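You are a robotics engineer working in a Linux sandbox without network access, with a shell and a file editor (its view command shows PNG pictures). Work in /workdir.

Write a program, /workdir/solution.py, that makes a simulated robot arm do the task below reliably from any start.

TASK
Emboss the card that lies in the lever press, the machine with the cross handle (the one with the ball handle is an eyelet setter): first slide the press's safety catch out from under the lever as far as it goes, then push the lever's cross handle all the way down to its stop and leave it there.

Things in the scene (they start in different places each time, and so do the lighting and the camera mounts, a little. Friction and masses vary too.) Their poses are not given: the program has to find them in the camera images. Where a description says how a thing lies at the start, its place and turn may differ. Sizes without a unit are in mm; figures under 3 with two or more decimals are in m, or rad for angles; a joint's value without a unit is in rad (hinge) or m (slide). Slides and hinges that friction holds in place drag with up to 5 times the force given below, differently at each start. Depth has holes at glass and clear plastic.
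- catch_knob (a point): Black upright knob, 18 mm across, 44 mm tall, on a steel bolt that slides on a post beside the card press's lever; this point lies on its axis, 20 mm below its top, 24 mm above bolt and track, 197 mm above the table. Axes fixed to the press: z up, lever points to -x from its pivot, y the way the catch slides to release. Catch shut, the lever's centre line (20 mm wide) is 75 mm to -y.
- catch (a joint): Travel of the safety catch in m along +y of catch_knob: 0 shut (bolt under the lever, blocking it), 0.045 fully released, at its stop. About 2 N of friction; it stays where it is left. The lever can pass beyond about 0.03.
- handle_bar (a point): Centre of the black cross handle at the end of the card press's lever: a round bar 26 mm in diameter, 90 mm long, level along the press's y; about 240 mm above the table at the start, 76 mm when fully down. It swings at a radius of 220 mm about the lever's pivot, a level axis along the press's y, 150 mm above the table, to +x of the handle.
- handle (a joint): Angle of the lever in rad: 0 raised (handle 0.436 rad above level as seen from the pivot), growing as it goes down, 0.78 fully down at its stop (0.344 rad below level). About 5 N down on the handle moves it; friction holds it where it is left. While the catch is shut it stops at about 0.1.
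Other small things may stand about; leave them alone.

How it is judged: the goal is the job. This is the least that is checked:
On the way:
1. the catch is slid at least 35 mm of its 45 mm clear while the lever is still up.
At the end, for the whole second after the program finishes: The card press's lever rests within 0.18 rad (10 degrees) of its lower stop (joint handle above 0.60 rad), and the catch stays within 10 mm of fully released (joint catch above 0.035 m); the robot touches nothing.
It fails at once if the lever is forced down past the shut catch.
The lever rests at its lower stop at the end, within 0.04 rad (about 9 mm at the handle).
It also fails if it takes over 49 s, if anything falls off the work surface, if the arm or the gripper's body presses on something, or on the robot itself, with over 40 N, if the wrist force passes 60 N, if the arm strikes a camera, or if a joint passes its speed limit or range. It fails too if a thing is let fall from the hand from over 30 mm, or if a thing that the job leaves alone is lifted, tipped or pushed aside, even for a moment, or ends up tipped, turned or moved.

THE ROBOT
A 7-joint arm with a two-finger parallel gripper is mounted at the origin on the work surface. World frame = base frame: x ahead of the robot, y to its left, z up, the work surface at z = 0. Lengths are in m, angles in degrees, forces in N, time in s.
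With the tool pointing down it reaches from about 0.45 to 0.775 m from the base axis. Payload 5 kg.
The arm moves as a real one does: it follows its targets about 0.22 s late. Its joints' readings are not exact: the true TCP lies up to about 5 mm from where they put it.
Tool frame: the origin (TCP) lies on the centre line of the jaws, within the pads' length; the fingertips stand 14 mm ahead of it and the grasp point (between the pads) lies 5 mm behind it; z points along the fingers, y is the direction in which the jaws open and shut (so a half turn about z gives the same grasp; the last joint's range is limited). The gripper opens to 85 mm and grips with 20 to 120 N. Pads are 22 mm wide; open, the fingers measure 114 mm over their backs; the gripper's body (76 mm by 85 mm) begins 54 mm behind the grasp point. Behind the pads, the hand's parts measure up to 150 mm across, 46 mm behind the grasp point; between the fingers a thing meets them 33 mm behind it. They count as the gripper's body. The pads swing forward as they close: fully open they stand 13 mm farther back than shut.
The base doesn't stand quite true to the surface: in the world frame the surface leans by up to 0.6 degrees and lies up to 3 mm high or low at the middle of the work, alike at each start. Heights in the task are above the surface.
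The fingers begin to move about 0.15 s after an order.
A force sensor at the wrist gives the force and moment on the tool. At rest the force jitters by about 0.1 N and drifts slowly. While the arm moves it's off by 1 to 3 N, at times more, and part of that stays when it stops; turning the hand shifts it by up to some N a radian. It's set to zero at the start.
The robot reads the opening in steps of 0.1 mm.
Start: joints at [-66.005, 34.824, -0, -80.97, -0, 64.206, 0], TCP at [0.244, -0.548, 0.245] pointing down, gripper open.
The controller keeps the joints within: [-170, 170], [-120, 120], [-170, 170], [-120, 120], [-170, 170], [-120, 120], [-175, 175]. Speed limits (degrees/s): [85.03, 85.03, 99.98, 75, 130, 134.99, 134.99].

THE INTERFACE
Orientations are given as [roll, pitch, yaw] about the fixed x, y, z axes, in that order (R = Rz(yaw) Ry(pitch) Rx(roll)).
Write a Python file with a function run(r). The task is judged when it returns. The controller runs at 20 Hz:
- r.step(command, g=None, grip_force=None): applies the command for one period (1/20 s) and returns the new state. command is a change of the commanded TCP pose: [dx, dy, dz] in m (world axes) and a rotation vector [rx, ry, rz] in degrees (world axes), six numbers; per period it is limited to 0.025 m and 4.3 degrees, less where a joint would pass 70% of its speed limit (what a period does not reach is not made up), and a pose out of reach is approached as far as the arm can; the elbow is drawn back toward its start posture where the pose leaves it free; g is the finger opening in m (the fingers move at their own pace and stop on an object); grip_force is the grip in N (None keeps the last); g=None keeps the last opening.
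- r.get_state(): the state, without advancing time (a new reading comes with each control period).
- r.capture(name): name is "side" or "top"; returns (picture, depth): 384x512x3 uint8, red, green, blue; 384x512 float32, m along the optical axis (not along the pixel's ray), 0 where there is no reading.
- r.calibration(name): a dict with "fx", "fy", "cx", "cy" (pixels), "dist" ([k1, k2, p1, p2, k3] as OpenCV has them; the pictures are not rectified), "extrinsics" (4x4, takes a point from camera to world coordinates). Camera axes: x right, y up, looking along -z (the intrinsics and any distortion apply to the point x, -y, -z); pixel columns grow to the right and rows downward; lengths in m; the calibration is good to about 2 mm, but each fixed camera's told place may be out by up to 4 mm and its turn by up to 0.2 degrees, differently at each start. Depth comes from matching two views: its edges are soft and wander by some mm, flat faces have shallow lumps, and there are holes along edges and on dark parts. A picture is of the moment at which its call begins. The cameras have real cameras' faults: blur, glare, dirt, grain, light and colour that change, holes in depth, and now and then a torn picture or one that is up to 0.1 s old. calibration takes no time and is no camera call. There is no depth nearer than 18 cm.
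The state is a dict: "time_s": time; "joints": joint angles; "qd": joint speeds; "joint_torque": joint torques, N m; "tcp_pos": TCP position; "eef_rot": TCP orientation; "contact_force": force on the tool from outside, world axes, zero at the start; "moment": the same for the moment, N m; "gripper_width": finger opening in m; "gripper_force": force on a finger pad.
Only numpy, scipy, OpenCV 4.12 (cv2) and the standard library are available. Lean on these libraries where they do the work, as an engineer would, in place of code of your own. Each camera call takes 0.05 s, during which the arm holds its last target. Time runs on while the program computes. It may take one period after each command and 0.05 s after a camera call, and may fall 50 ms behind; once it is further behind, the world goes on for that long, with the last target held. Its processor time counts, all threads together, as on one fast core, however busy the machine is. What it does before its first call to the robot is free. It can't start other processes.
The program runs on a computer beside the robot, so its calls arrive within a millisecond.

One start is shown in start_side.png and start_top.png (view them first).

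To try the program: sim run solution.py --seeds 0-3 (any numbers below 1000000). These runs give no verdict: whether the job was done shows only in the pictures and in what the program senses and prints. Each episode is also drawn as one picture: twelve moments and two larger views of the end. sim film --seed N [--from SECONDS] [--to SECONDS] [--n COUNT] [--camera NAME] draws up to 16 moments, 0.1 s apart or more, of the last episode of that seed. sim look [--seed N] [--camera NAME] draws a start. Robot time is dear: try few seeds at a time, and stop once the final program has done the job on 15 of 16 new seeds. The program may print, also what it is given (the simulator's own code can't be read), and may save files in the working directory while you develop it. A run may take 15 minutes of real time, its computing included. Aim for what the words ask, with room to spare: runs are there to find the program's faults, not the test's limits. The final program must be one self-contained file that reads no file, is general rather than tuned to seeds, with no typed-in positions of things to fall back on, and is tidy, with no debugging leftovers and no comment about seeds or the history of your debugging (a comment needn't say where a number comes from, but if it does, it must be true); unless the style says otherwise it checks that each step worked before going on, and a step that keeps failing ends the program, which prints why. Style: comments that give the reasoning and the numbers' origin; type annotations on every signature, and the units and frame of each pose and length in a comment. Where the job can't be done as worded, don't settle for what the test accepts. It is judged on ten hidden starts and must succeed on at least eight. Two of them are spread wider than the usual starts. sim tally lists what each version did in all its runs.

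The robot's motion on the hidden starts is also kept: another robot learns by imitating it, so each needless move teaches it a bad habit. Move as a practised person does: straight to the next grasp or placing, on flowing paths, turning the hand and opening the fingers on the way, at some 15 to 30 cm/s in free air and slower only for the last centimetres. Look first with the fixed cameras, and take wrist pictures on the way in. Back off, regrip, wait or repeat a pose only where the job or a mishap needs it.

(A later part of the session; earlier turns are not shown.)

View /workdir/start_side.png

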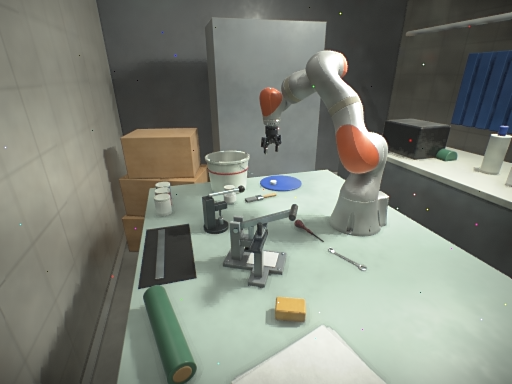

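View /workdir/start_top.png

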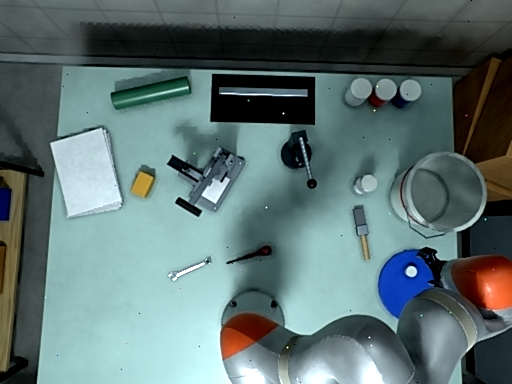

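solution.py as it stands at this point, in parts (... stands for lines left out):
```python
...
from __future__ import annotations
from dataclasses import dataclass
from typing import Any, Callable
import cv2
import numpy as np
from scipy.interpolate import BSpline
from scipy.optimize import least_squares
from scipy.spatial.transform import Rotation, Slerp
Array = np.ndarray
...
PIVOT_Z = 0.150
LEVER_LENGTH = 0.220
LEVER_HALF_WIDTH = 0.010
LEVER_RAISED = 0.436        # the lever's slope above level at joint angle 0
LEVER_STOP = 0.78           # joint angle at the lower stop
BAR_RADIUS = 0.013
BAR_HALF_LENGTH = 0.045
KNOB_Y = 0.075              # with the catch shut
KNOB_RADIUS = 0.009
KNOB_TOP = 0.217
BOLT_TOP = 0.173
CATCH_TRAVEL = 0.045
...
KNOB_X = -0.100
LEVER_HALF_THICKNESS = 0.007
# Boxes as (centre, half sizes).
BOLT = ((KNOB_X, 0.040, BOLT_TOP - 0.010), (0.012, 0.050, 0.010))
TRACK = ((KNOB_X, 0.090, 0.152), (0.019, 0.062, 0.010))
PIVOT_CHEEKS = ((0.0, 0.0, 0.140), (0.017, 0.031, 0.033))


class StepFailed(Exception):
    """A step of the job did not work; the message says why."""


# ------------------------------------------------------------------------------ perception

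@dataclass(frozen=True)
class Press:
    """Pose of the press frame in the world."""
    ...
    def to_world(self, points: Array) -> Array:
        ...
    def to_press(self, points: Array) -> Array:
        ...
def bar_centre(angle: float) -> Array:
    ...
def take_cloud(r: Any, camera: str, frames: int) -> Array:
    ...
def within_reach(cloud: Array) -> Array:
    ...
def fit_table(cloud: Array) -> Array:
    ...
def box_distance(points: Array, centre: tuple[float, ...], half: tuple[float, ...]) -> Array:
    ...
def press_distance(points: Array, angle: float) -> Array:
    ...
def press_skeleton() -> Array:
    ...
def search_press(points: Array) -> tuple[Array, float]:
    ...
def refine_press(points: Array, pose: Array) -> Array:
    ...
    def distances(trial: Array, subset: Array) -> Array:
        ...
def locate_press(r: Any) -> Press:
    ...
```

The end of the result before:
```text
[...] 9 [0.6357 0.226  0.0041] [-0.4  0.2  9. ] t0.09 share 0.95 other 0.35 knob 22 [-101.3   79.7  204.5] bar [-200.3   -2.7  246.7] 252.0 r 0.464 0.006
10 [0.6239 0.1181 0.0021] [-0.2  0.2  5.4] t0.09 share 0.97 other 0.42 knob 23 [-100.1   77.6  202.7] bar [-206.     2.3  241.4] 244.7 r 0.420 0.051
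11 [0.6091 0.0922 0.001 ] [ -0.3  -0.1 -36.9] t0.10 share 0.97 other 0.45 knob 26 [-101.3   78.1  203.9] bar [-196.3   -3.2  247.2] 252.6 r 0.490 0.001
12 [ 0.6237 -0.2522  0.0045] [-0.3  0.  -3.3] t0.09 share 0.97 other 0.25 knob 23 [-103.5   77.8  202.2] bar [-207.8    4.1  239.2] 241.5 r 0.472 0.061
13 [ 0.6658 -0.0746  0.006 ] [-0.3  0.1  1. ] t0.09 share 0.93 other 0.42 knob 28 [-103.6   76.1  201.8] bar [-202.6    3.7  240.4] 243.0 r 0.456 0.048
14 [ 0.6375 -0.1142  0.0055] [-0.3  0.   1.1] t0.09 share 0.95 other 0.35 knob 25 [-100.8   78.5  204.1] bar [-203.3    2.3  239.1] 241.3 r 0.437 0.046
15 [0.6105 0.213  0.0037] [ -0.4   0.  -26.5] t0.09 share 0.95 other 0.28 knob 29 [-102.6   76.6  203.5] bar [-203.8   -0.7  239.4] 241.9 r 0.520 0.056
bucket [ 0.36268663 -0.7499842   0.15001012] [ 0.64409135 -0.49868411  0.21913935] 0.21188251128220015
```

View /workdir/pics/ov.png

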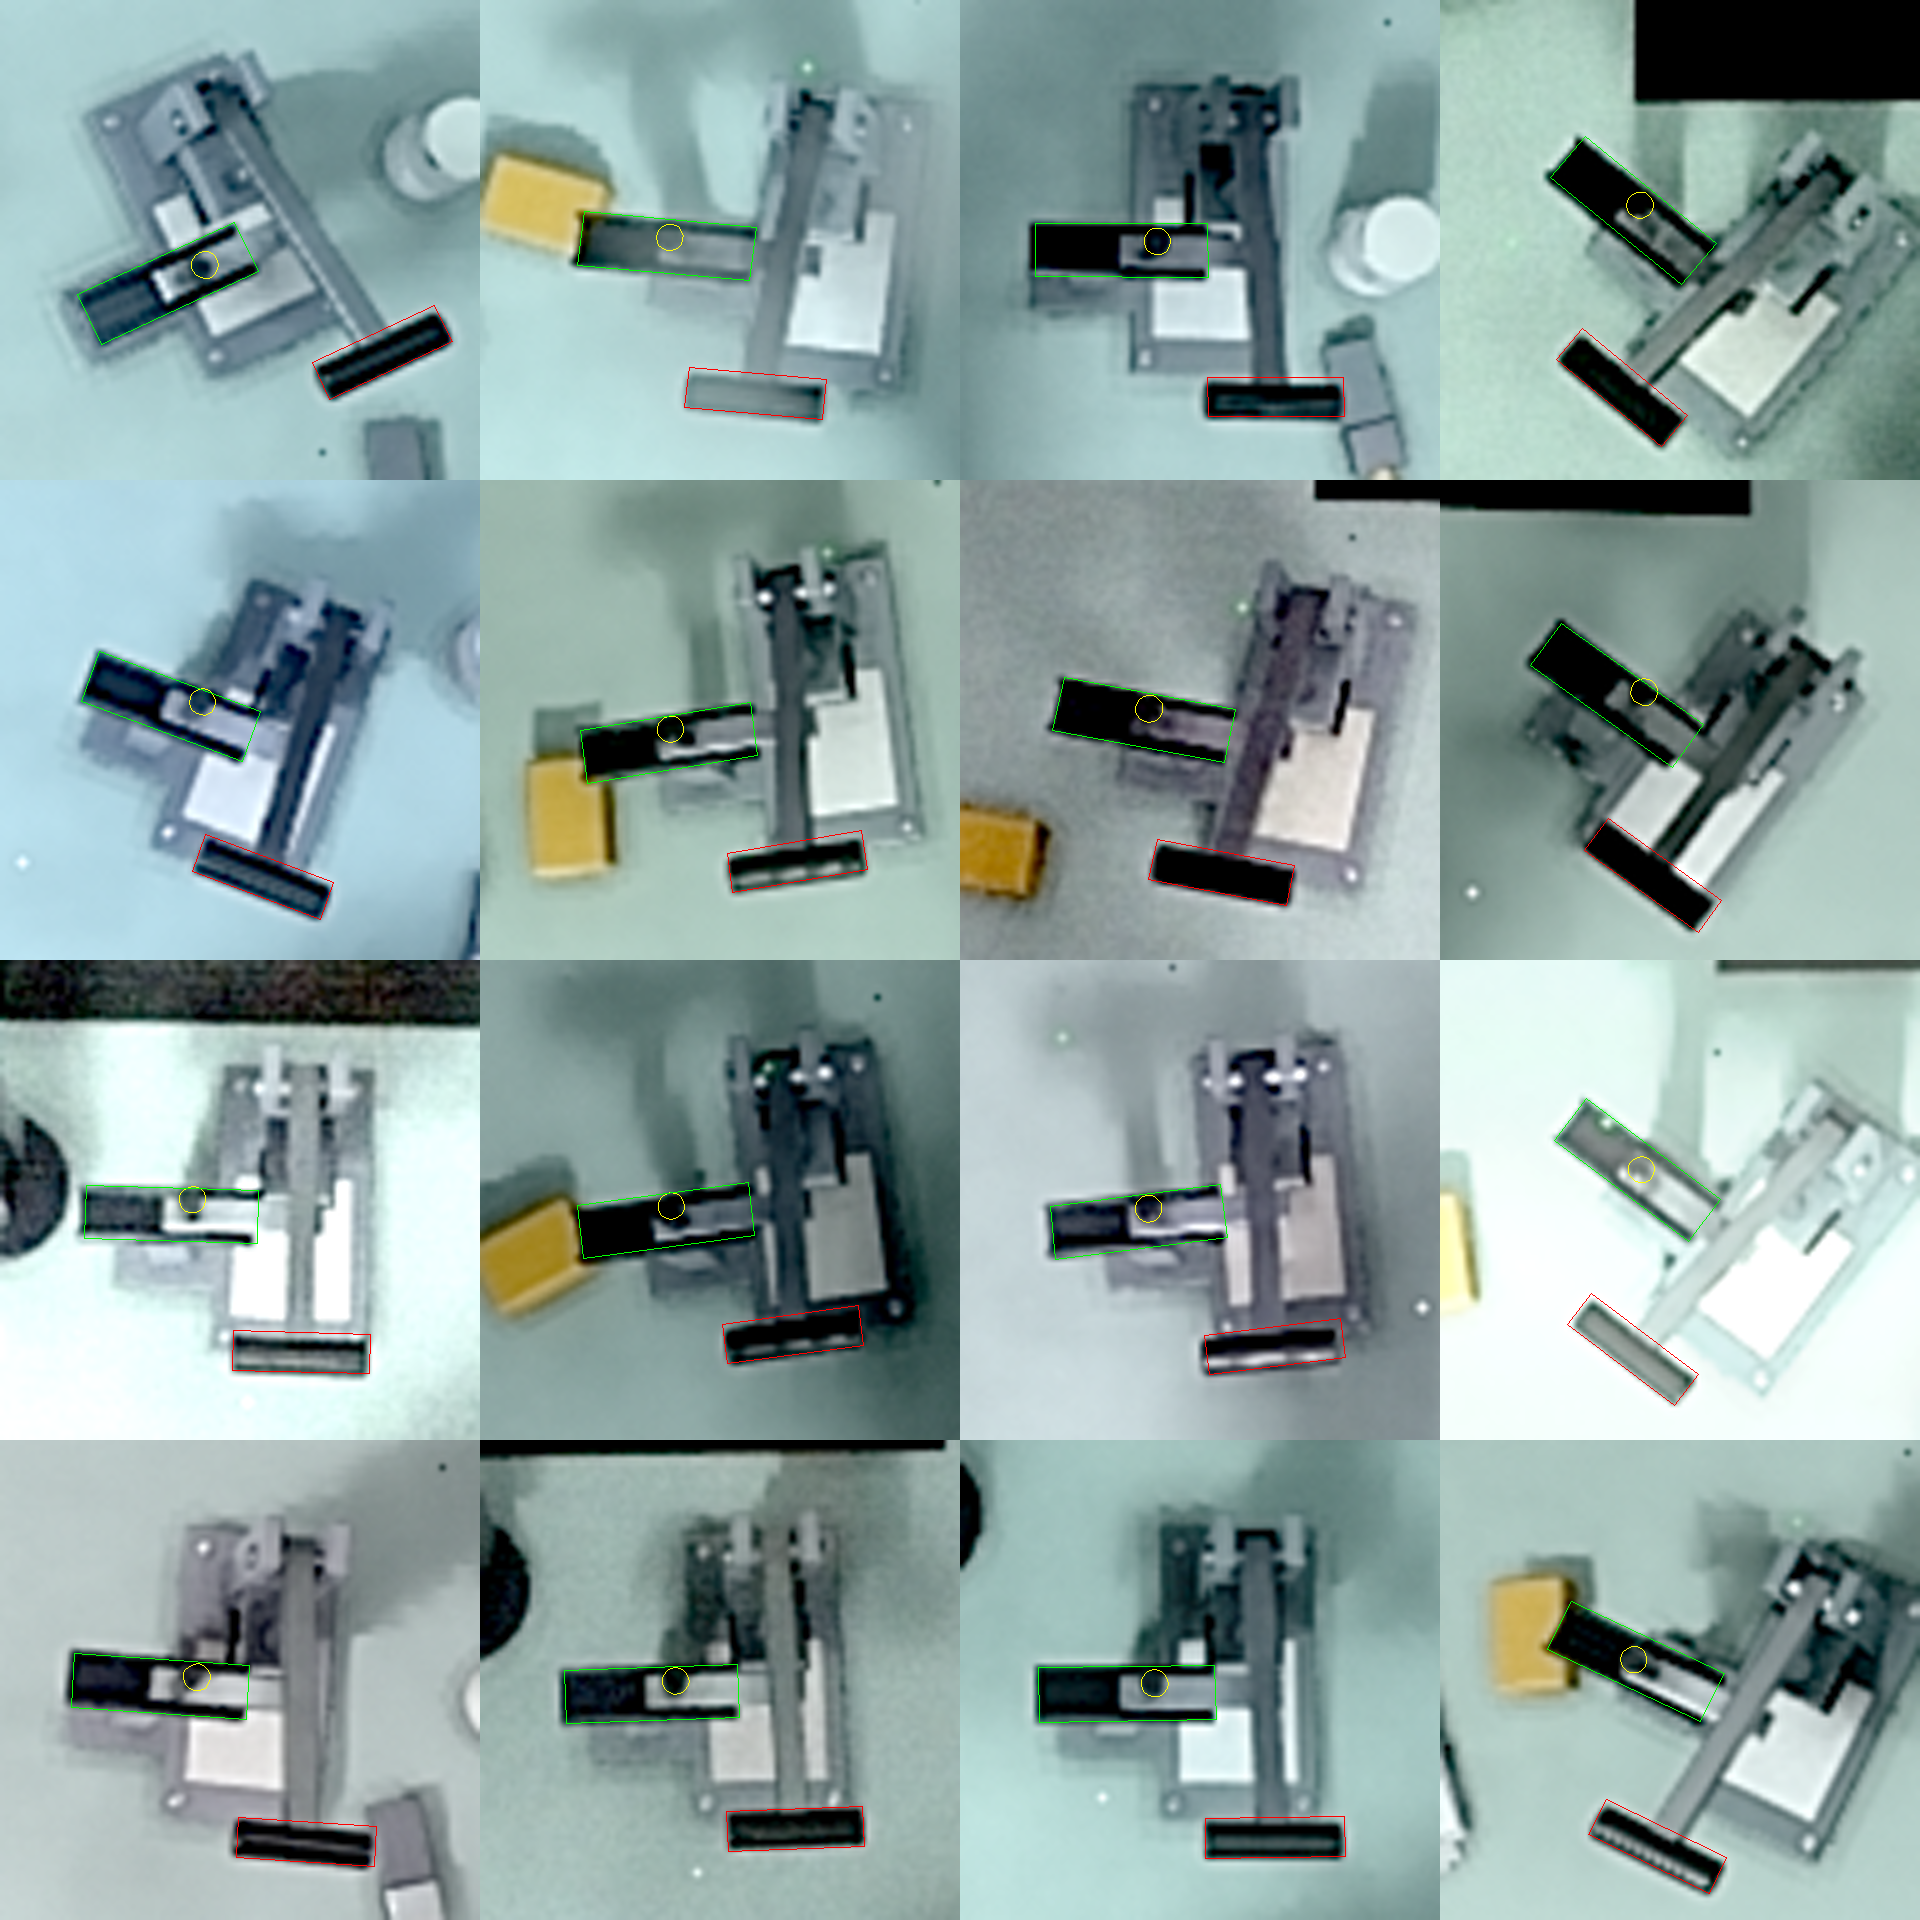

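```bash
cd /workdir; cp solution.py percep.py; cat > motion.txt <<'E'


# ------------------------------------------------------------------------------ motion

@dataclass(frozen=True)
class Path:
    """A finely sampled TCP path."""
    points: Array           # n x 3; m, world
    turns: Rotation         # n; tool axes to world axes
    speeds: Array           # n; the most m/s allowed at each point

    def then(self, other: Path) -> Path:
        """This path, run on without a halt into one that begins at its end."""
        return Path(np.vstack([self.points, other.points[1:]]),
                    Rotation.concatenate([self.turns, other.turns[1:]]),
                    np.append(self.speeds, other.speeds[1:]))

    def timed(self) -> tuple[Array, Rotation]:
        """The TCP's position (m, world) and turn for each control period, from rest to rest."""
        steps = np.diff(self.points, axis=0)
        lengths = np.maximum(np.linalg.norm(steps, axis=1), 1e-7)
        bend = np.linalg.norm(np.diff(steps / lengths[:, None], axis=0), axis=1) / lengths[1:]   # 1/m
        twist = (self.turns[1:] * self.turns[:-1].inv()).magnitude() / lengths                   # rad/m
        speeds = self.speeds.copy()
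        speeds[1:-1] = np.minimum(speeds[1:-1], np.sqrt(ACCELERATION / np.maximum(bend, 1e-6)))
        speeds[1:] = np.minimum(speeds[1:], TURN_RATE / np.maximum(twist, 1e-6))
        speeds[[0, -1]] = 0
        # v^2 may change by 2 a s over a distance s: once forward to speed up, once back to brake.
        gain = 2 * ACCELERATION * np.append(0, np.cumsum(lengths))
        squared = np.minimum(np.minimum.accumulate(speeds ** 2 - gain) + gain,
                             np.minimum.accumulate((speeds ** 2 + gain)[::-1])[::-1] - gain)
        speeds = np.sqrt(np.maximum(squared, 1e-8))
        times = np.append(0, np.cumsum(2 * lengths / (speeds[1:] + speeds[:-1])))
        ticks = np.minimum(np.arange(PERIOD, times[-1] + PERIOD, PERIOD), times[-1])
        positions = np.column_stack([np.interp(ticks, times, axis) for axis in self.points.T])
        return positions, Slerp(times, self.turns)(ticks)


def curve(corners: list[Array], start: Rotation, end: Rotation, speed: float, last_speed: float) -> Path:
    """A smooth path from the first corner to the last (m, world), rounding those between.

    The hand turns on the way and has done so with a tenth of the length to go. Speeds are in m/s;
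    last_speed holds over the final LAST_STRETCH.
    """
    degree = min(3, len(corners) - 1)
    knots = np.concatenate([np.zeros(degree), np.linspace(0, 1, len(corners) - degree + 1), np.ones(degree)])
    points = BSpline(knots, np.array(corners), degree)(np.linspace(0, 1, 300))
    run = np.append(0, np.cumsum(np.linalg.norm(np.diff(points, axis=0), axis=1)))
    share = np.clip(run / max(0.9 * run[-1], 1e-6), 0, 1)
    turns = Slerp([0, 1], Rotation.concatenate([start, end]))(share ** 2 * (3 - 2 * share))
    return Path(points, turns, np.where(run[-1] - run < LAST_STRETCH, last_speed, speed))


class Arm:
    """Keeps the commanded TCP pose, which the robot's interface only takes changes of."""

    def __init__(self, r: Any) -> None:
        self.robot = r
        self.state = r.get_state()
        self.target = self.position                                                   # m, world
        self.turn = Rotation.from_euler("xyz", self.state["eef_rot"], degrees=True)   # tool to world

    @property
    def position(self) -> Array:
        """The measured TCP (m, world)."""
        return np.array(self.state["tcp_pos"], float)

    @property
    def force(self) -> Array:
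        """The force on the tool from outside (N, world)."""
        return np.array(self.state["contact_force"], float)

    def step(self, target: Array, turn: Rotation, opening: float | None = None) -> None:
        """Command a TCP pose (m, world; tool to world) and a finger opening (m) for one period."""
        change = np.append(target - self.target, (turn * self.turn.inv()).as_rotvec(degrees=True))
        self.state = self.robot.step(change, opening, GRIP_FORCE)
        self.target, self.turn = target, turn

    def hold(self, seconds: float, opening: float | None = None) -> None:
        """Keep the commanded pose, with a finger opening in m."""
        for _ in range(round(seconds / PERIOD)):
            self.step(self.target, self.turn, opening)

    def follow(self, path: Path, halt: Callable[[], bool], opening: float | None = None) -> bool:
        """Run along a path, with a finger opening in m; returns whether halt() cut it short."""
        for target, turn in zip(*path.timed()):
            self.step(target, turn, opening)
            if halt():
                # The target runs ahead of the arm: take it back, or the arm would press on.
                self.step(self.position, self.turn)
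                return True
        return False


# ------------------------------------------------------------------------------ the job

def hand_turn(press: Press, lean: float = 0.0) -> Rotation:
    """Tool to world, fingers down, jaws along the press's y, wrist leaning to its +x by lean (rad)."""
    # Of the two equal grasps, the one facing away from the base keeps the last joint mid-range.
    facing_away = press.turn.apply([1, 0, 0]) @ press.origin > 0
    down = Rotation.from_euler("xz", [np.pi, 0 if facing_away else np.pi])
    return press.turn * Rotation.from_euler("y", lean) * down


def grip_knob(arm: Arm, press: Press, shift: float) -> None:
    """Come down on the catch's knob, aiming shift (m) along the press's x, and close on it."""
    grip = np.array([KNOB_X + shift, KNOB_Y + GRIP_BIAS, BOLT_TOP + BOLT_CLEARANCE + FINGERTIP])
    goal = press.to_world(grip)
    above = press.to_world(np.append(grip[:2], TRAVEL_Z))
    start = arm.target
    risen = np.append(start[:2], above[2])
    way = above - risen
    middle = risen + way / 2
    middle[:2] *= max(1.0, BYPASS_RADIUS / np.hypot(*middle[:2]))
    corners = [start, risen + 0.08 * way, middle, above + 0.15 * (middle - above), above,
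               (above + goal) / 2, goal]
    path = curve(corners, arm.turn, hand_turn(press), TRAVEL_SPEED, ARRIVAL_SPEED)
    if arm.follow(path, lambda: np.linalg.norm(arm.force) > BUMP_FORCE, OPENING):
        raise StepFailed("the hand met something on its way to the knob")
    arm.hold(0.1)
    for _ in range(round(1.5 / PERIOD)):
        arm.hold(PERIOD, 0.0)
        if arm.state["gripper_force"] > GRIP_FORCE / 2:
            break
    width = arm.state["gripper_width"]
    if abs(width - 2 * KNOB_RADIUS) > 0.004:
        raise StepFailed(f"the fingers closed to {width * 1000:.1f} mm, not on the knob")


def slide_catch(arm: Arm, press: Press) -> None:
    """With the knob in hand, slide the catch until its stop is felt."""
    outward = press.turn.apply([0, 1, 0])
    start = press.to_press(arm.target)
    stop = KNOB_Y + CATCH_TRAVEL
    ys = np.linspace(start[1], stop + 0.015, 100)
    points = arm.target + np.outer(ys - start[1], outward)
    path = Path(points, Rotation.concatenate([arm.turn] * len(ys)), np.where(ys < stop - 0.008, 0.06, 0.012))
    felt = arm.follow(path, lambda: -arm.force @ outward > CATCH_STOP_FORCE)
    short = stop - press.to_press(arm.position)[1]
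    print("catch", felt, short)
    arm.hold(0.3, OPENING)


def over_bar(press: Press, angles: Array, lean: float) -> Array:
    """TCP positions (m, world) that put the fingertips on the cross handle at lever angles (rad)."""
    back = np.array([np.sin(lean), 0, np.cos(lean)])
    toward_pivot = np.array([np.cos(lean), 0, -np.sin(lean)])
    rolled = BAR_RADIUS * (LEVER_STOP / 2 - angles)
    centres = np.array([bar_centre(angle) for angle in angles])
    return press.to_world(centres + (BAR_RADIUS + OPEN_FINGERTIP) * back + np.outer(rolled, toward_pivot))


def reach_lean(press: Press) -> float:
    """The least lean of the hand (rad) with which the elbow need not fold too far during the swing."""
    angles = np.linspace(0, LEVER_STOP, 9)
    for lean in np.radians(np.arange(0, MAX_LEAN_DEGREES + 1)):
        wrists = over_bar(press, angles, lean) - hand_turn(press, lean).apply([0, 0, WRIST_TO_TCP])
        if np.linalg.norm(wrists - SHOULDER, axis=1).min() >= WRIST_NEAREST:
            break
    return float(lean)


def push_lever(arm: Arm, press: Press) -> None:
    """Hop onto the cross handle and swing it down until the stop is felt."""
    lean = reach_lean(press)
    turn = hand_turn(press, lean)
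    angles = np.linspace(press.lever_angle - 0.05, LEVER_STOP + 0.07, 300)
    points = over_bar(press, angles, lean)
    speeds = np.select([angles < press.lever_angle + 0.05, angles < LEVER_STOP - 0.04], [0.04, 0.13], 0.012)
    swing = Path(points, Rotation.concatenate([turn] * len(angles)), speeds)
    up = press.turn.apply([0, 0, 1])
    risen = arm.target + (TRAVEL_Z - press.to_press(arm.target)[2]) * up
    lead_in = points[0] + 0.03 * (points[0] - points[1]) / np.linalg.norm(points[0] - points[1])
    hop = curve([arm.target, (arm.target + risen) / 2, risen, lead_in, points[0]], arm.turn, turn, TRAVEL_SPEED, TRAVEL_SPEED)
    felt = arm.follow(hop.then(swing), lambda: np.linalg.norm(arm.force) > 35)
    print("lever", felt, np.degrees(lean), press.to_press(arm.position) - press.to_press(over_bar(press, np.array([LEVER_STOP]), lean))[0])
    away = arm.target - turn.apply([0, 0, 0.04])
    arm.follow(curve([arm.target, away], turn, turn, 0.15, 0.15), lambda: False)
    arm.hold(0.3)


def run(r: Any) -> None:
    """Do the job."""
    press = locate_press(r)
    arm = Arm(r)
    grip_knob(arm, press, 0.0)
    slide_catch(arm, press)
    push_lever(arm, press)
E
cat > consts.txt <<'E'

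PERIOD = 0.05
FINGERTIP = 0.014
OPEN_FINGERTIP = 0.012
SHOULDER = np.array([0, 0, 0.36])
WRIST_TO_TCP = 0.285
WRIST_NEAREST = 0.44
MAX_LEAN_DEGREES = 15
BYPASS_RADIUS = 0.48
TRAVEL_Z = 0.305
TRAVEL_SPEED = 0.28
ARRIVAL_SPEED = 0.06
LAST_STRETCH = 0.03
ACCELERATION = 0.6
TURN_RATE = np.radians(60)
OPENING = 0.046
GRIP_FORCE = 30.0
GRIP_BIAS = 0.004
BOLT_CLEARANCE = 0.016
BUMP_FORCE = 15.0
CATCH_STOP_FORCE = 16.0
E
python - <<'E'
s=open('percep.py').read()
s=s.replace("\n\nclass StepFailed",open('consts.txt').read()+"\n\nclass StepFailed")+open('motion.txt').read()
open('solution.py','w').write(s)
E
cat > mkdev.sh <<'X'
#!/bin/bash
# dev.py = solution.py + logging of every period
cat solution.py > dev.py
cat >> dev.py <<'E'

import pickle, time
_run=run; _loc=locate_press; _L={'log':[]}
def locate_press(r):
    p=_loc(r); _L['press']=(p.origin,p.turn.as_matrix(),p.lever_angle); return p
class _W:
    def __init__(s,r): s.r=r; s.c=np.array(r.get_state()['tcp_pos'])
    def __getattr__(s,n): return getattr(s.r,n)
    def step(s,c,g=None,grip_force=None):
        st=s.r.step(c,g,grip_force); s.c=s.c+np.array(c[:3]); _L['log'].append((s.c.copy(),g,st)); return st
def run(r):
    _L['log']=[]
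    try: _run(_W(r))
    finally: pickle.dump(_L,open('/workdir/logs/%d.pkl'%time.time_ns(),'wb'))
E
X
chmod +x mkdev.sh; mkdir -p logs; ./mkdev.sh
cat > show.py <<'E'
import pickle,sys,glob,numpy as np
np.set_printoptions(precision=1,suppress=True,linewidth=200,floatmode='fixed',formatter={'float':lambda x:'%6.1f'%x})
L=pickle.load(open(sorted(glob.glob('logs/*.pkl'))[int(sys.argv[1])],'rb')); o,R,a=L['press']; print(o*1e3,a)
t0,t1,k=(float(sys.argv[2]),float(sys.argv[3]),int(sys.argv[4])) if len(sys.argv)>2 else (0,99,1)
for c,g,s in L['log'][::k]:
    if t0<=s['time_s']<=t1: print('%5.2f'%s['time_s'],(c-o)@R*1e3,(s['tcp_pos']-o)@R*1e3,'F',s['contact_force']@R,'w%.1f gf%.1f q4 %.0f'%(s['gripper_width']*1e3,s['gripper_force'],s['joints'][3]))
E
sim run dev.py --seeds 10; python show.py -1
```

```text
seed 10: stopped at 10.85 s: the force at the wrist passed 60 N (10.85 s, 0.05 s of it while the program computed)
  peaks (forces smoothed over 0.04 s; joint_speed as a share of its limit): {'wrist_N': 60.19, 'joint_speed': 0.4}
  printed:
    catch True 0.0024629956929580338
seed 10 drawn, picture: /workdir/pics/film_19_10.png
1 run
[ 623.9  118.2    2.0] 0.05144046551069213
 0.30 [-441.3 -627.1  241.4] [-441.8 -628.1  240.3] F [  -0.1   -0.1   -0.2] w85.4 gf0.0 q4 -81
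 0.35 [-440.8 -626.0  242.5] [-441.7 -628.0  240.3] F [  -0.1   -0.2   -0.2] w85.4 gf0.0 q4 -81
 0.40 [-439.6 -623.6  244.9] [-441.6 -627.8  240.6] F [  -0.2   -0.3   -0.3] w85.4 gf0.0 q4 -81
 0.45 [-437.7 -620.0  248.3] [-441.4 -627.2  241.2] F [  -0.2   -0.5   -0.6] w79.9 gf0.0 q4 -81
 0.50 [-435.2 -615.3  252.3] [-440.8 -626.1  242.3] F [  -0.3   -0.8   -0.2] w73.2 gf0.0 q4 -81
 0.55 [-431.8 -609.3  256.9] [-439.9 -624.2  244.1] F [  -0.7   -0.4   -0.7] w66.3 gf0.0 q4 -81
 0.60 [-427.6 -602.0  261.7] [-438.5 -621.5  246.5] F [  -0.6   -0.7   -0.4] w59.0 gf0.0 q4 -82
 0.65 [-422.5 -593.3  266.8] [-436.5 -617.8  249.7] F [  -0.7   -1.2   -0.8] w51.5 gf0.0 q4 -82
 0.70 [-416.4 -583.3  271.7] [-433.7 -613.0  253.4] F [  -0.1   -1.0   -0.9] w46.3 gf0.0 q4 -83
 0.75 [-409.5 -572.2  276.4] [-430.2 -607.1  257.5] F [  -0.1   -1.0   -0.4] w46.0 gf0.0 q4 -83
 0.80 [-402.4 -560.8  280.5] [-425.8 -599.9  262.0] F [  -1.4   -1.0   -0.7] w46.0 gf0.0 q4 -84
 0.85 [-395.1 -549.4  284.1] [-420.6 -591.5  266.6] F [  -0.2   -0.5   -0.5] w46.0 gf0.0 q4 -85
 0.90 [-387.8 -537.9  287.1] [-414.8 -582.2  271.1] F [  -0.6   -0.0    0.0] w46.0 gf0.0 q4 -86
 0.95 [-380.3 -526.3  289.7] [-408.4 -572.2  275.3] F [  -0.1   -0.6   -0.5] w46.0 gf0.0 q4 -87
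 1.00 [-372.8 -514.7  292.0] [-401.6 -561.6  279.2] F [   0.0   -0.7   -0.1] w46.0 gf0.0 q4 -88
 1.05 [-365.3 -503.1  294.0] [-394.6 -550.7  282.7] F [   0.2   -0.5    0.1] w46.0 gf0.0 q4 -89
 1.10 [-357.8 -491.4  295.7] [-387.4 -539.6  285.8] F [   0.4   -0.2   -0.2] w46.0 gf0.0 q4 -90
 1.15 [-350.2 -479.7  297.1] [-380.1 -528.3  288.6] F [  -0.3   -0.7    1.0] w46.0 gf0.0 q4 -91
 1.20 [-342.7 -468.0  298.3] [-372.7 -516.8  291.0] F [   0.1    0.5   -0.1] w46.0 gf0.0 q4 -92
 1.25 [-335.2 -456.2  299.4] [-365.2 -505.3  293.0] F [   0.4    0.2   -0.3] w46.0 gf0.0 q4 -93
 1.30 [-327.7 -444.4  300.3] [-357.7 -493.6  294.8] F [   1.0   -0.1    0.7] w46.0 gf0.0 q4 -94
 1.35 [-320.2 -432.6  301.0] [-350.2 -482.0  296.4] F [  -0.1   -0.0    0.2] w46.0 gf0.0 q4 -95
 1.40 [-312.8 -420.7  301.6] [-342.7 -470.3  297.7] F [  -0.7   -0.3    0.1] w46.0 gf0.0 q4 -95
 1.45 [-305.4 -408.8  302.1] [-335.2 -458.5  298.8] F [  -0.1   -0.7   -0.0] w46.0 gf0.0 q4 -96
 1.50 [-298.1 -396.9  302.5] [-327.8 -446.7  299.8] F [   0.2   -0.4    0.1] w46.0 gf0.0 q4 -97
 1.55 [-290.9 -384.9  302.8] [-320.3 -434.9  300.6] F [  -0.3   -0.3   -0.7] w46.0 gf0.0 q4 -98
 1.60 [-283.7 -372.9  303.0] [-312.9 -423.1  301.2] F [  -0.4   -0.6   -0.2] w46.0 gf0.0 q4 -98
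 1.65 [-276.6 -360.8  303.2] [-305.6 -411.2  301.8] F [  -0.3    0.3   -0.2] w46.0 gf0.0 q4 -99
 1.70 [-269.6 -348.7  303.3] [-298.3 -399.2  302.2] F [   0.4   -0.5    1.0] w46.0 gf0.0 q4 -99
 1.75 [-262.7 -336.6  303.4] [-291.1 -387.3  302.5] F [  -0.4    0.3    0.6] w46.0 gf0.0 q4 -100
 1.80 [-255.9 -324.3  303.4] [-283.9 -375.3  302.8] F [   0.1   -0.1    0.8] w46.0 gf0.0 q4 -100
 1.85 [-249.2 -312.0  303.5] [-276.8 -363.2  303.0] F [  -0.2   -0.4    0.0] w46.0 gf0.0 q4 -101
 1.90 [-242.6 -299.6  303.5] [-269.8 -351.1  303.2] F [   0.2    1.0   -0.7] w46.0 gf0.0 q4 -101
 1.95 [-236.2 -287.2  303.6] [-262.9 -338.9  303.3] F [  -0.6    0.4   -0.2] w46.0 gf0.0 q4 -102
 2.00 [-229.9 -274.7  303.6] [-256.1 -326.7  303.4] F [  -0.5   -0.0   -0.8] w46.0 gf0.0 q4 -102
 2.05 [-223.8 -262.1  303.7] [-249.5 -314.4  303.4] F [   0.2    0.4    0.0] w46.0 gf0.0 q4 -102
 2.10 [-217.7 -249.5  303.7] [-242.9 -302.1  303.5] F [   0.2   -0.0   -0.2] w46.0 gf0.0 q4 -102
 2.15 [-211.8 -236.8  303.8] [-236.5 -289.6  303.6] F [   1.0   -0.3    0.2] w46.0 gf0.0 q4 -102
 2.20 [-206.1 -224.0  303.8] [-230.2 -277.2  303.6] F [   0.4   -1.5   -0.1] w46.0 gf0.0 q4 -102
 2.25 [-200.4 -211.2  303.9] [-224.0 -264.6  303.7] F [   0.4   -0.3   -0.0] w46.0 gf0.0 q4 -102
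 2.30 [-194.9 -198.4  303.9] [-218.0 -252.0  303.7] F [   0.1   -1.3   -0.5] w46.0 gf0.0 q4 -102
 2.35 [-189.5 -185.4  304.0] [-212.1 -239.3  303.8] F [   0.7   -0.7   -0.4] w46.0 gf0.0 q4 -102
 2.40 [-184.2 -172.5  304.1] [-206.3 -226.6  303.8] F [   0.3   -0.1   -0.3] w46.0 gf0.0 q4 -102
 2.45 [-179.1 -159.5  304.1] [-200.6 -213.8  303.9] F [  -0.4   -0.4    0.5] w46.0 gf0.0 q4 -102
 2.50 [-174.0 -146.4  304.2] [-195.1 -201.0  303.9] F [   0.8   -0.2    0.7] w46.0 gf0.0 q4 -102
 2.55 [-169.1 -133.3  304.2] [-189.7 -188.1  304.0] F [   0.5   -0.6    1.0] w46.0 gf0.0 q4 -102
 2.60 [-164.3 -120.1  304.3] [-184.4 -175.2  304.0] F [   0.5   -0.7    0.0] w46.0 gf0.0 q4 -102
 2.65 [-159.6 -107.0  304.3] [-179.2 -162.2  304.1] F [   0.4   -0.5   -0.9] w46.0 gf0.0 q4 -101
 2.70 [-155.0  -93.7  304.4] [-174.1 -149.1  304.1] F [   0.3   -0.5   -0.2] w46.0 gf0.0 q4 -101
 2.75 [-150.5  -80.5  304.4] [-169.2 -136.0  304.2] F [   0.1   -0.5   -1.5] w46.0 gf0.0 q4 -100
 2.80 [-146.1  -67.2  304.5] [-164.3 -122.9  304.3] F [   0.2    0.5   -0.7] w46.0 gf0.0 q4 -100
 2.85 [-141.8  -53.9  304.5] [-159.6 -109.7  304.3] F [  -0.2   -0.0   -0.1] w46.0 gf0.0 q4 -99
 2.90 [-137.5  -40.5  304.6] [-155.0  -96.5  304.4] F [   0.6   -0.5   -0.6] w46.0 gf0.0 q4 -99
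 2.95 [-133.3  -27.2  304.6] [-150.4  -83.3  304.4] F [   0.3    0.4   -0.2] w46.0 gf0.0 q4 -98
 3.00 [-129.1  -13.8  304.7] [-146.0  -70.0  304.5] F [   0.5    0.1   -0.5] w46.0 gf0.0 q4 -98
 3.05 [-124.9   -0.5  304.7] [-141.6  -56.7  304.6] F [   0.3    0.1   -0.9] w46.0 gf0.0 q4 -97
 3.10 [-120.7   12.9  304.6] [-137.3  -43.4  304.6] F [  -0.4   -0.8    0.0] w46.0 gf0.0 q4 -96
 3.15 [-116.8   25.6  304.4] [-133.0  -30.1  304.7] F [  -0.9   -1.2    0.0] w46.0 gf0.0 q4 -95
 3.20 [-113.2   36.8  303.9] [-128.8  -16.8  304.7] F [  -0.1   -1.1   -0.3] w46.0 gf0.0 q4 -94
 3.25 [-110.2   46.6  302.9] [-124.7   -3.7  304.7] F [  -0.4    0.4   -0.0] w46.0 gf0.0 q4 -93
 3.30 [-107.6   54.8  301.3] [-120.8    8.9  304.5] F [  -0.8    0.6   -0.3] w46.0 gf0.0 q4 -92
 3.35 [-105.5   61.4  298.9] [-117.1   20.7  304.0] F [   0.2    0.3   -0.7] w46.0 gf0.0 q4 -92
 3.40 [-104.0   66.2  295.6] [-113.9   31.5  303.3] F [   0.8    0.4    0.1] w46.0 gf0.0 q4 -91
 3.45 [-102.8   70.1  291.3] [-111.0   41.0  302.0] F [   0.7    0.4    0.0] w46.0 gf0.0 q4 -90
 3.50 [-101.8   73.2  285.4] [-108.6   49.2  300.1] F [   0.2    0.6    0.4] w46.0 gf0.0 q4 -89
 3.55 [-101.1   75.6  277.6] [-106.6   56.0  297.4] F [   0.4    0.6    0.1] w46.0 gf0.0 q4 -89
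 3.60 [-100.6   77.2  268.0] [-104.9   61.7  293.8] F [   0.3    0.4    0.9] w46.0 gf0.0 q4 -89
 3.65 [-100.3   78.1  258.1] [-103.6   66.3  288.9] F [   0.7    0.1    1.3] w46.0 gf0.0 q4 -89
 3.70 [-100.2   78.5  249.5] [-102.4   69.9  282.6] F [  -0.3    0.4    2.1] w46.0 gf0.0 q4 -89
 3.75 [-100.1   78.7  242.5] [-101.6   72.7  275.2] F [   0.7   -0.6    1.5] w46.0 gf0.0 q4 -89
 3.80 [-100.0   78.8  237.0] [-101.0   74.7  267.4] F [   0.2   -0.5    1.0] w46.0 gf0.0 q4 -89
 3.85 [-100.0   78.9  233.0] [-100.6   76.2  259.6] F [   0.2   -0.9   -0.1] w46.0 gf0.0 q4 -90
 3.90 [-100.0   78.9  229.9] [-100.3   77.1  252.4] F [   0.2   -0.2   -0.6] w46.0 gf0.0 q4 -90
 3.95 [-100.0   79.0  226.9] [-100.2   77.8  246.2] F [   0.7   -0.0   -0.5] w46.0 gf0.0 q4 -90
 4.00 [-100.0   79.0  223.9] [-100.1   78.2  240.8] F [   0.4    0.0   -1.0] w46.0 gf0.0 q4 -91
 4.05 [-100.0   79.0  220.9] [-100.1   78.5  236.2] F [   0.4   -0.0   -1.0] w46.0 gf0.0 q4 -91
 4.10 [-100.0   79.0  217.9] [-100.0   78.7  232.2] F [   0.4    0.3   -0.7] w46.0 gf0.0 q4 -91
 4.15 [-100.0   79.0  214.9] [-100.0   78.8  228.6] F [   0.1   -0.2   -0.1] w46.0 gf0.0 q4 -91
 4.20 [-100.0   79.0  211.9] [-100.0   78.9  225.2] F [  -0.0   -0.2   -0.0] w46.0 gf0.0 q4 -92
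 4.25 [-100.0   79.0  208.9] [-100.0   79.0  221.9] F [  -0.1   -0.1    0.0] w46.0 gf0.0 q4 -92
 4.30 [-100.0   79.0  206.0] [-100.0   79.0  218.7] F [  -0.2    0.0    0.3] w46.0 gf0.0 q4 -92
 4.35 [-100.0   79.0  204.2] [-100.0   79.0  215.6] F [  -0.2   -0.3   -0.4] w46.0 gf0.0 q4 -92
 4.40 [-100.0   79.0  203.0] [-100.0   79.0  212.6] F [   0.0   -0.6   -0.1] w46.0 gf0.0 q4 -92
 4.45 [-100.0   79.0  203.0] [-100.0   79.0  209.9] F [  -0.2   -1.1   -0.4] w46.0 gf0.0 q4 -92
 4.50 [-100.0   79.0  203.0] [-100.0   79.0  207.7] F [  -0.4   -0.7   -0.5] w46.0 gf0.0 q4 -92
 4.55 [-100.0   79.0  203.0] [-100.0   79.0  206.1] F [  -0.2   -0.6   -0.3] w46.0 gf0.0 q4 -92
 4.60 [-100.0   79.0  203.0] [-100.0   79.0  205.0] F [   0.1   -0.9   -0.4] w46.0 gf0.0 q4 -93
 4.65 [-100.0   79.0  203.0] [-100.0   79.0  204.3] F [  -0.3   -0.9   -0.4] w46.0 gf0.0 q4 -93
 4.70 [-100.0   79.0  203.0] [-100.0   79.0  203.8] F [  -0.4   -0.7   -0.4] w46.0 gf0.0 q4 -93
 4.75 [-100.0   79.0  203.0] [-100.0   79.0  203.5] F [  -0.2   -0.5   -0.5] w40.1 gf0.0 q4 -93
 4.80 [-100.0   79.0  203.0] [-100.0   79.0  203.3] F [  -0.4   -0.5   -0.3] w32.7 gf0.0 q4 -93
 4.85 [-100.0   79.0  203.0] [-100.0   78.7  203.2] F [  -0.3   -9.8    8.1] w25.3 gf4.1 q4 -93
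 4.90 [-100.0   79.0  203.0] [ -99.9   78.5  203.3] F [  -0.8   -9.6    8.6] w17.8 gf4.4 q4 -93
 4.95 [-100.0   79.0  203.0] [ -99.8   78.5  203.3] F [  -1.2   -8.3   10.7] w17.1 gf35.3 q4 -93
 5.00 [-100.0   79.8  203.0] [ -99.8   78.5  203.3] F [  -1.3   -8.0   10.9] w17.1 gf35.3 q4 -93
 5.05 [-100.0   82.0  203.0] [ -99.8   78.5  203.3] F [  -1.3   -9.0   10.9] w17.1 gf35.3 q4 -93
 5.10 [-100.0   85.0  203.0] [ -99.8   78.7  203.3] F [  -1.5   -9.3   11.1] w17.1 gf35.4 q4 -93
 5.15 [-100.0   88.0  203.0] [ -99.8   79.5  203.3] F [  -1.7   -9.8   11.1] w17.1 gf35.4 q4 -93
 5.20 [-100.0   91.0  203.0] [ -99.8   80.9  203.3] F [  -1.4   -9.3   11.0] w17.1 gf35.4 q4 -92
 5.25 [-100.0   94.0  203.0] [ -99.8   82.8  203.3] F [  -0.6   -9.4   10.9] w17.1 gf35.3 q4 -92
 5.30 [-100.0   97.0  203.0] [ -99.7   85.1  203.3] F [   0.5   -9.9   10.6] w17.1 gf35.3 q4 -92
 5.35 [-100.0  100.0  203.0] [ -99.7   87.7  203.3] F [   1.2   -9.5    9.9] w17.1 gf35.2 q4 -92
 5.40 [-100.0  103.0  203.0] [ -99.6   90.4  203.3] F [   2.3   -9.5    9.6] w17.1 gf35.2 q4 -92
 5.45 [-100.0  106.0  203.0] [ -99.6   93.2  203.3] F [   2.8   -9.5    8.9] w17.1 gf35.1 q4 -92
 5.50 [-100.0  109.0  203.0] [ -99.5   96.1  203.3] F [   3.7   -9.2    8.7] w17.1 gf35.1 q4 -92
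 5.55 [-100.0  111.5  203.0] [ -99.5   99.0  203.3] F [   3.8   -9.4    8.0] w17.1 gf35.0 q4 -92
 5.60 [-100.0  112.5  203.0] [ -99.4  101.9  203.3] F [   5.0   -9.0    8.2] w17.1 gf35.0 q4 -91
 5.65 [-100.0  113.1  203.0] [ -99.4  104.7  203.3] F [   5.8   -9.0    7.6] w17.1 gf34.9 q4 -91
 5.70 [-100.0  113.7  203.0] [ -99.3  107.0  203.3] F [   6.7   -8.9    7.1] w17.1 gf34.9 q4 -91
 5.75 [-100.0  114.3  203.0] [ -99.3  108.9  203.4] F [   7.2   -9.1    6.7] w17.1 gf34.8 q4 -91
 5.80 [-100.0  114.9  203.0] [ -99.3  110.3  203.4] F [   7.4   -9.2    6.5] w17.1 gf34.8 q4 -91
 5.85 [-100.0  115.5  203.0] [ -99.2  111.5  203.4] F [   8.1   -9.3    6.1] w17.1 gf34.8 q4 -91
 5.90 [-100.0  116.1  203.0] [ -99.2  112.4  203.4] F [   8.4   -8.8    6.0] w17.1 gf34.8 q4 -91
 5.95 [-100.0  116.7  203.0] [ -99.2  113.2  203.4] F [   8.8   -9.1    5.8] w17.1 gf34.8 q4 -91
 6.00 [-100.0  117.3  203.0] [ -99.2  114.0  203.4] F [   8.9   -8.9    5.8] w17.1 gf34.7 q4 -91
 6.05 [-100.0  117.9  203.0] [ -99.2  114.7  203.4] F [   9.2   -9.1    5.6] w17.1 gf34.7 q4 -91
 6.10 [-100.0  118.5  203.0] [ -99.2  115.3  203.4] F [   8.8   -9.4    5.4] w17.1 gf34.7 q4 -91
 6.15 [-100.0  119.1  203.0] [ -99.1  115.9  203.4] F [   9.3   -9.6    5.4] w17.1 gf34.7 q4 -91
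 6.20 [-100.0  119.7  203.0] [ -99.1  116.6  203.4] F [   9.2   -9.5    5.2] w17.1 gf34.7 q4 -91
 6.25 [-100.0  120.3  203.0] [ -99.1  117.2  203.4] F [   9.8  -12.7    4.0] w17.1 gf34.6 q4 -90
 6.30 [-100.0  120.9  203.0] [ -99.1  117.4  203.3] F [  10.0  -19.0    4.4] w17.1 gf34.7 q4 -90
 6.35 [ -99.1  117.4  203.3] [ -99.1  117.5  203.2] F [  10.4  -24.6    4.4] w17.1 gf34.8 q4 -90
 6.40 [ -99.1  117.4  203.3] [ -99.1  117.6  203.2] F [   9.6  -25.0    5.1] w17.1 gf34.9 q4 -90
 6.45 [ -99.1  117.4  203.3] [ -99.0  117.4  203.3] F [   7.5  -19.1    5.4] w17.1 gf34.8 q4 -90
 6.50 [ -99.1  117.4  203.3] [ -98.9  117.3  203.3] F [   5.8  -14.5    5.0] w17.1 gf34.6 q4 -90
 6.55 [ -99.1  117.4  203.3] [ -99.1  117.6  203.3] F [  -0.6   -0.2   -0.1] w23.0 gf0.0 q4 -90
 6.60 [ -99.1  117.4  203.3] [ -99.3  117.8  203.2] F [   0.0   -0.3    0.3] w30.4 gf0.0 q4 -90
 6.65 [ -99.1  117.4  203.3] [ -99.3  117.7  203.3] F [  -0.0   -0.5   -0.0] w37.9 gf0.0 q4 -90
 6.70 [ -99.1  117.4  204.2] [ -99.2  117.6  203.3] F [   0.1   -0.5    0.3] w44.9 gf0.0 q4 -90
 6.75 [ -99.1  117.4  206.3] [ -99.2  117.5  203.3] F [   0.2   -0.3   -0.0] w46.0 gf0.0 q4 -90
 6.80 [ -99.1  117.4  210.1] [ -99.2  117.4  203.6] F [   0.1   -0.6   -0.4] w46.0 gf0.0 q4 -90
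 6.85 [ -99.2  117.3  215.3] [ -99.2  117.4  204.4] F [  -0.1   -0.4   -0.5] w46.0 gf0.0 q4 -90
 6.90 [ -99.2  117.3  222.1] [ -99.2  117.4  206.1] F [  -0.3   -0.4   -0.8] w46.0 gf0.0 q4 -90
 6.95 [ -99.3  117.1  230.3] [ -99.2  117.3  208.8] F [  -0.1   -0.4   -1.0] w46.0 gf0.0 q4 -90
 7.00 [ -99.6  116.7  240.1] [ -99.2  117.3  212.8] F [   0.0   -0.1   -1.4] w46.0 gf0.0 q4 -90
 7.05 [-100.3  115.7  251.0] [ -99.2  117.2  218.1] F [   0.4   -0.1   -1.2] w46.0 gf0.0 q4 -90
 7.10 [-101.5  114.0  260.7] [ -99.3  117.1  224.7] F [  -0.3   -0.3   -1.7] w46.0 gf0.0 q4 -89
 7.15 [-103.2  111.4  268.6] [ -99.5  116.6  232.6] F [   0.8   -0.3   -1.7] w46.0 gf0.0 q4 -89
 7.20 [-105.4  108.1  274.9] [ -99.9  115.8  241.1] F [   0.3   -0.3   -0.8] w46.0 gf0.0 q4 -88
 7.25 [-108.2  104.0  280.0] [-100.7  114.6  249.6] F [   0.5   -0.8    0.1] w46.0 gf0.0 q4 -88
 7.30 [-111.8   98.7  284.4] [-102.0  112.6  257.6] F [   0.2   -0.5    0.3] w46.0 gf0.0 q4 -88
 7.35 [-116.4   91.9  288.0] [-103.8  110.0  264.8] F [   0.2    0.2    1.0] w46.0 gf0.0 q4 -87
 7.40 [-122.1   83.5  290.8] [-106.2  106.5  271.2] F [   0.5    1.0    1.0] w46.0 gf0.0 q4 -87
 7.45 [-128.8   73.7  292.8] [-109.3  102.0  276.6] F [   0.6    1.4    0.2] w46.0 gf0.0 q4 -88
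 7.50 [-136.5   62.6  293.9] [-113.1   96.3  281.3] F [   0.5    1.0    1.2] w46.0 gf0.0 q4 -88
 7.55 [-144.5   51.2  294.0] [-117.7   89.2  285.1] F [   0.2    0.5    1.0] w46.0 gf0.0 q4 -89
 7.60 [-152.8   40.0  293.1] [-123.3   81.0  288.1] F [   0.7    0.6    1.1] w46.0 gf0.0 q4 -90
 7.65 [-160.9   29.4  291.2] [-129.6   71.6  290.2] F [   1.1   -0.1    0.8] w46.0 gf0.0 q4 -91
 7.70 [-168.3   20.4  288.6] [-136.4   61.6  291.3] F [   0.7   -0.6    1.2] w46.0 gf0.0 q4 -92
 7.75 [-174.9   12.9  285.3] [-143.7   51.4  291.6] F [   0.6   -1.5    1.4] w46.0 gf0.0 q4 -93
 7.80 [-180.6    7.2  281.4] [-151.1   41.4  290.9] F [   0.2   -0.7    0.8] w46.0 gf0.0 q4 -95
 7.85 [-185.4    3.3  277.2] [-158.3   32.2  289.3] F [   0.0   -1.4    0.7] w46.0 gf0.0 q4 -96
 7.90 [-189.0    1.1  273.1] [-165.2   24.1  287.0] F [  -0.5   -1.7   -0.1] w46.0 gf0.0 q4 -98
 7.95 [-191.5    0.2  269.5] [-171.4   17.2  284.1] F [  -1.0   -2.1    0.6] w46.0 gf0.0 q4 -99
 8.00 [-192.9   -0.0  266.9] [-176.9   11.8  280.8] F [  -1.1   -2.4   -0.1] w46.0 gf0.0 q4 -100
 8.05 [-193.9   -0.0  265.1] [-181.6    7.8  277.3] F [  -0.8   -1.8   -0.2] w46.0 gf0.0 q4 -102
 8.10 [-194.8   -0.0  263.3] [-185.3    5.0  274.1] F [  -0.8   -0.7   -0.2] w46.0 gf0.0 q4 -102
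 8.15 [-195.7   -0.0  261.6] [-188.2    3.2  271.2] F [  -0.4    0.0   -0.2] w46.0 gf0.0 q4 -103
 8.20 [-196.6   -0.0  259.8] [-190.4    2.0  268.6] F [  -0.6   -0.4    0.1] w46.0 gf0.0 q4 -104
 8.25 [-197.4   -0.0  258.0] [-192.2    1.3  266.3] F [  -0.8   -0.5    0.2] w46.0 gf0.0 q4 -104
 8.30 [-198.3   -0.0  256.2] [-193.6    0.8  264.2] F [  -0.0   -0.6    0.4] w46.0 gf0.0 q4 -105
 8.35 [-199.1   -0.0  254.3] [-194.9    0.6  262.2] F [  -0.3   -0.7    0.3] w46.0 gf0.0 q4 -105
 8.40 [-199.9   -0.0  252.5] [-196.0    0.3  260.3] F [  -0.2   -0.3    0.1] w46.0 gf0.0 q4 -105
 8.45 [-200.7   -0.0  250.7] [-197.0    0.2  258.4] F [   0.0   -0.5   -0.2] w46.0 gf0.0 q4 -105
 8.50 [-201.5   -0.0  248.8] [-197.9    0.1  256.5] F [   0.1   -0.8   -0.3] w46.0 gf0.0 q4 -106
 8.55 [-202.3   -0.0  247.0] [-198.7    0.1  254.7] F [   0.5    0.0    2.8] w46.0 gf1.1 q4 -106
 8.60 [-203.3   -0.0  244.4] [-199.5    0.1  252.9] F [   0.5    0.6    4.1] w46.0 gf1.8 q4 -106
 8.65 [-204.9   -0.0  240.4] [-200.4    0.1  251.0] F [   0.3    1.0    4.2] w46.0 gf1.7 q4 -107
 8.70 [-206.9   -0.0  234.9] [-201.3    0.1  248.9] F [   0.1    1.4    4.1] w46.0 gf1.8 q4 -107
 8.75 [-208.9   -0.0  228.8] [-202.3    0.1  246.3] F [  -0.3    1.7    4.3] w46.0 gf2.0 q4 -107
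 8.80 [-210.8   -0.0  222.5] [-203.6    0.2  242.8] F [  -1.4    1.7    4.4] w46.0 gf2.1 q4 -108
 8.85 [-212.5   -0.0  216.3] [-205.2    0.2  238.6] F [  -2.3    3.2    4.8] w46.0 gf2.3 q4 -108
 8.90 [-214.0   -0.0  209.9] [-206.9    0.2  233.7] F [  -3.2    3.2    5.1] w46.0 gf2.3 q4 -109
 8.95 [-215.3   -0.0  203.6] [-208.6    0.2  228.3] F [  -3.1    3.1    4.3] w46.0 gf2.2 q4 -109
 9.00 [-216.4   -0.0  197.2] [-210.2    0.2  222.6] F [  -2.8    3.4    4.8] w46.0 gf2.2 q4 -110
 9.05 [-217.3   -0.0  190.8] [-211.8    0.2  216.6] F [  -2.5    3.0    4.5] w46.0 gf2.1 q4 -110
 9.10 [-218.1   -0.0  184.3] [-213.2    0.2  210.5] F [  -2.5    2.6    4.4] w46.0 gf2.1 q4 -111
 9.15 [-218.7   -0.0  177.8] [-214.4    0.2  204.3] F [  -2.0    3.4    4.7] w46.0 gf2.0 q4 -111
 9.20 [-219.0   -0.0  171.3] [-215.5    0.2  198.0] F [  -2.0    3.0    3.5] w46.0 gf2.0 q4 -112
 9.25 [-219.2   -0.0  164.8] [-216.5    0.2  191.6] F [  -1.8    2.6    4.3] w46.0 gf1.9 q4 -112
 9.30 [-219.2   -0.0  158.3] [-217.2    0.2  185.2] F [  -1.7    2.4    3.6] w46.0 gf1.9 q4 -113
 9.35 [-219.0   -0.0  151.8] [-217.8    0.2  178.8] F [  -1.5    2.5    3.3] w46.0 gf1.9 q4 -113
 9.40 [-218.6   -0.0  145.4] [-218.2    0.2  172.4] F [  -1.9    2.6    4.1] w46.0 gf1.8 q4 -113
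 9.45 [-218.0   -0.0  138.9] [-218.4    0.2  165.9] F [  -1.6    2.8    3.3] w46.0 gf1.8 q4 -114
 9.50 [-217.2   -0.0  132.4] [-218.4    0.2  159.4] F [  -1.7    2.2    3.6] w46.0 gf1.8 q4 -114
 9.55 [-216.2   -0.0  126.0] [-218.2    0.2  153.0] F [  -1.8    3.4    3.6] w46.0 gf1.8 q4 -114
 9.60 [-215.1   -0.0  119.8] [-217.8    0.2  146.5] F [  -1.0    3.1    3.8] w46.0 gf1.8 q4 -114
 9.65 [-214.0   -0.0  114.8] [-217.2    0.2  140.1] F [  -0.9    3.3    3.7] w46.0 gf1.9 q4 -114
 9.70 [-213.2   -0.0  111.4] [-216.5    0.2  133.8] F [  -0.5    2.4    3.5] w46.0 gf1.9 q4 -114
 9.75 [-212.7   -0.0  109.4] [-215.6    0.2  127.9] F [   0.5    1.9    3.5] w46.0 gf1.9 q4 -114
 9.80 [-212.5   -0.0  108.6] [-214.8    0.2  122.7] F [   0.9    1.1    3.4] w46.0 gf2.0 q4 -114
 9.85 [-212.4   -0.0  108.1] [-214.0    0.2  118.4] F [   2.1    1.6    3.4] w46.0 gf2.1 q4 -114
 9.90 [-212.2   -0.0  107.5] [-213.3    0.1  115.2] F [   3.4    1.4    3.4] w46.0 gf2.2 q4 -114
 9.95 [-212.1   -0.0  106.9] [-212.8    0.1  112.8] F [   3.9    1.1    3.8] w46.0 gf2.3 q4 -114
10.00 [-211.9   -0.0  106.3] [-212.4    0.1  111.0] F [   3.9    1.1    3.8] w46.0 gf2.4 q4 -114
10.05 [-211.7   -0.0  105.7] [-212.1    0.1  109.7] F [   4.1    0.9    4.0] w46.0 gf2.4 q4 -114
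10.10 [-211.6   -0.0  105.2] [-211.8    0.1  108.6] F [   4.2    0.9    4.3] w46.0 gf2.4 q4 -114
10.15 [-211.4   -0.0  104.6] [-211.6    0.1  107.7] F [   4.6    0.6    4.5] w46.0 gf2.4 q4 -114
10.20 [-211.3   -0.0  104.0] [-211.4    0.1  106.9] F [   4.6    0.8    4.3] w46.0 gf2.5 q4 -114
10.25 [-211.1   -0.0  103.4] [-211.2    0.1  106.2] F [   4.6    0.3    4.6] w46.0 gf2.5 q4 -114
10.30 [-210.9   -0.0  102.9] [-211.0    0.1  105.6] F [   4.7    0.7    4.9] w46.0 gf2.5 q4 -114
10.35 [-210.8   -0.0  102.3] [-210.9    0.1  105.0] F [   4.7    0.7    4.5] w46.0 gf2.5 q4 -114
10.40 [-210.6   -0.0  101.7] [-210.7    0.1  104.4] F [   4.9    0.9    4.8] w46.0 gf2.5 q4 -114
10.45 [-210.4   -0.0  101.1] [-210.5    0.1  103.8] F [   4.8    0.4    4.3] w46.0 gf2.5 q4 -114
10.50 [-210.3   -0.0  100.5] [-210.4    0.1  103.2] F [   4.7    0.5    4.4] w46.0 gf2.5 q4 -114
10.55 [-210.1   -0.0  100.0] [-210.2    0.1  102.6] F [   4.7    0.4    4.6] w46.0 gf2.5 q4 -114
10.60 [-209.9   -0.0   99.4] [-210.0    0.1  102.0] F [   4.7    0.3    4.5] w46.0 gf2.5 q4 -114
10.65 [-209.7   -0.0   98.8] [-209.8    0.1  101.4] F [   4.5    0.3    4.7] w46.0 gf2.5 q4 -114
10.70 [-209.6   -0.0   98.3] [-209.7    0.1  100.9] F [   3.0    0.3   12.8] w46.0 gf6.7 q4 -114
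10.75 [-209.4   -0.0   97.7] [-209.6    0.1  100.5] F [  -1.9   -0.3   34.6] w46.0 gf17.0 q4 -114
10.80 [-209.2   -0.0   97.1] [-209.5    0.1  100.1] F [  -6.6   -0.5   53.5] w46.0 gf26.2 q4 -114
```

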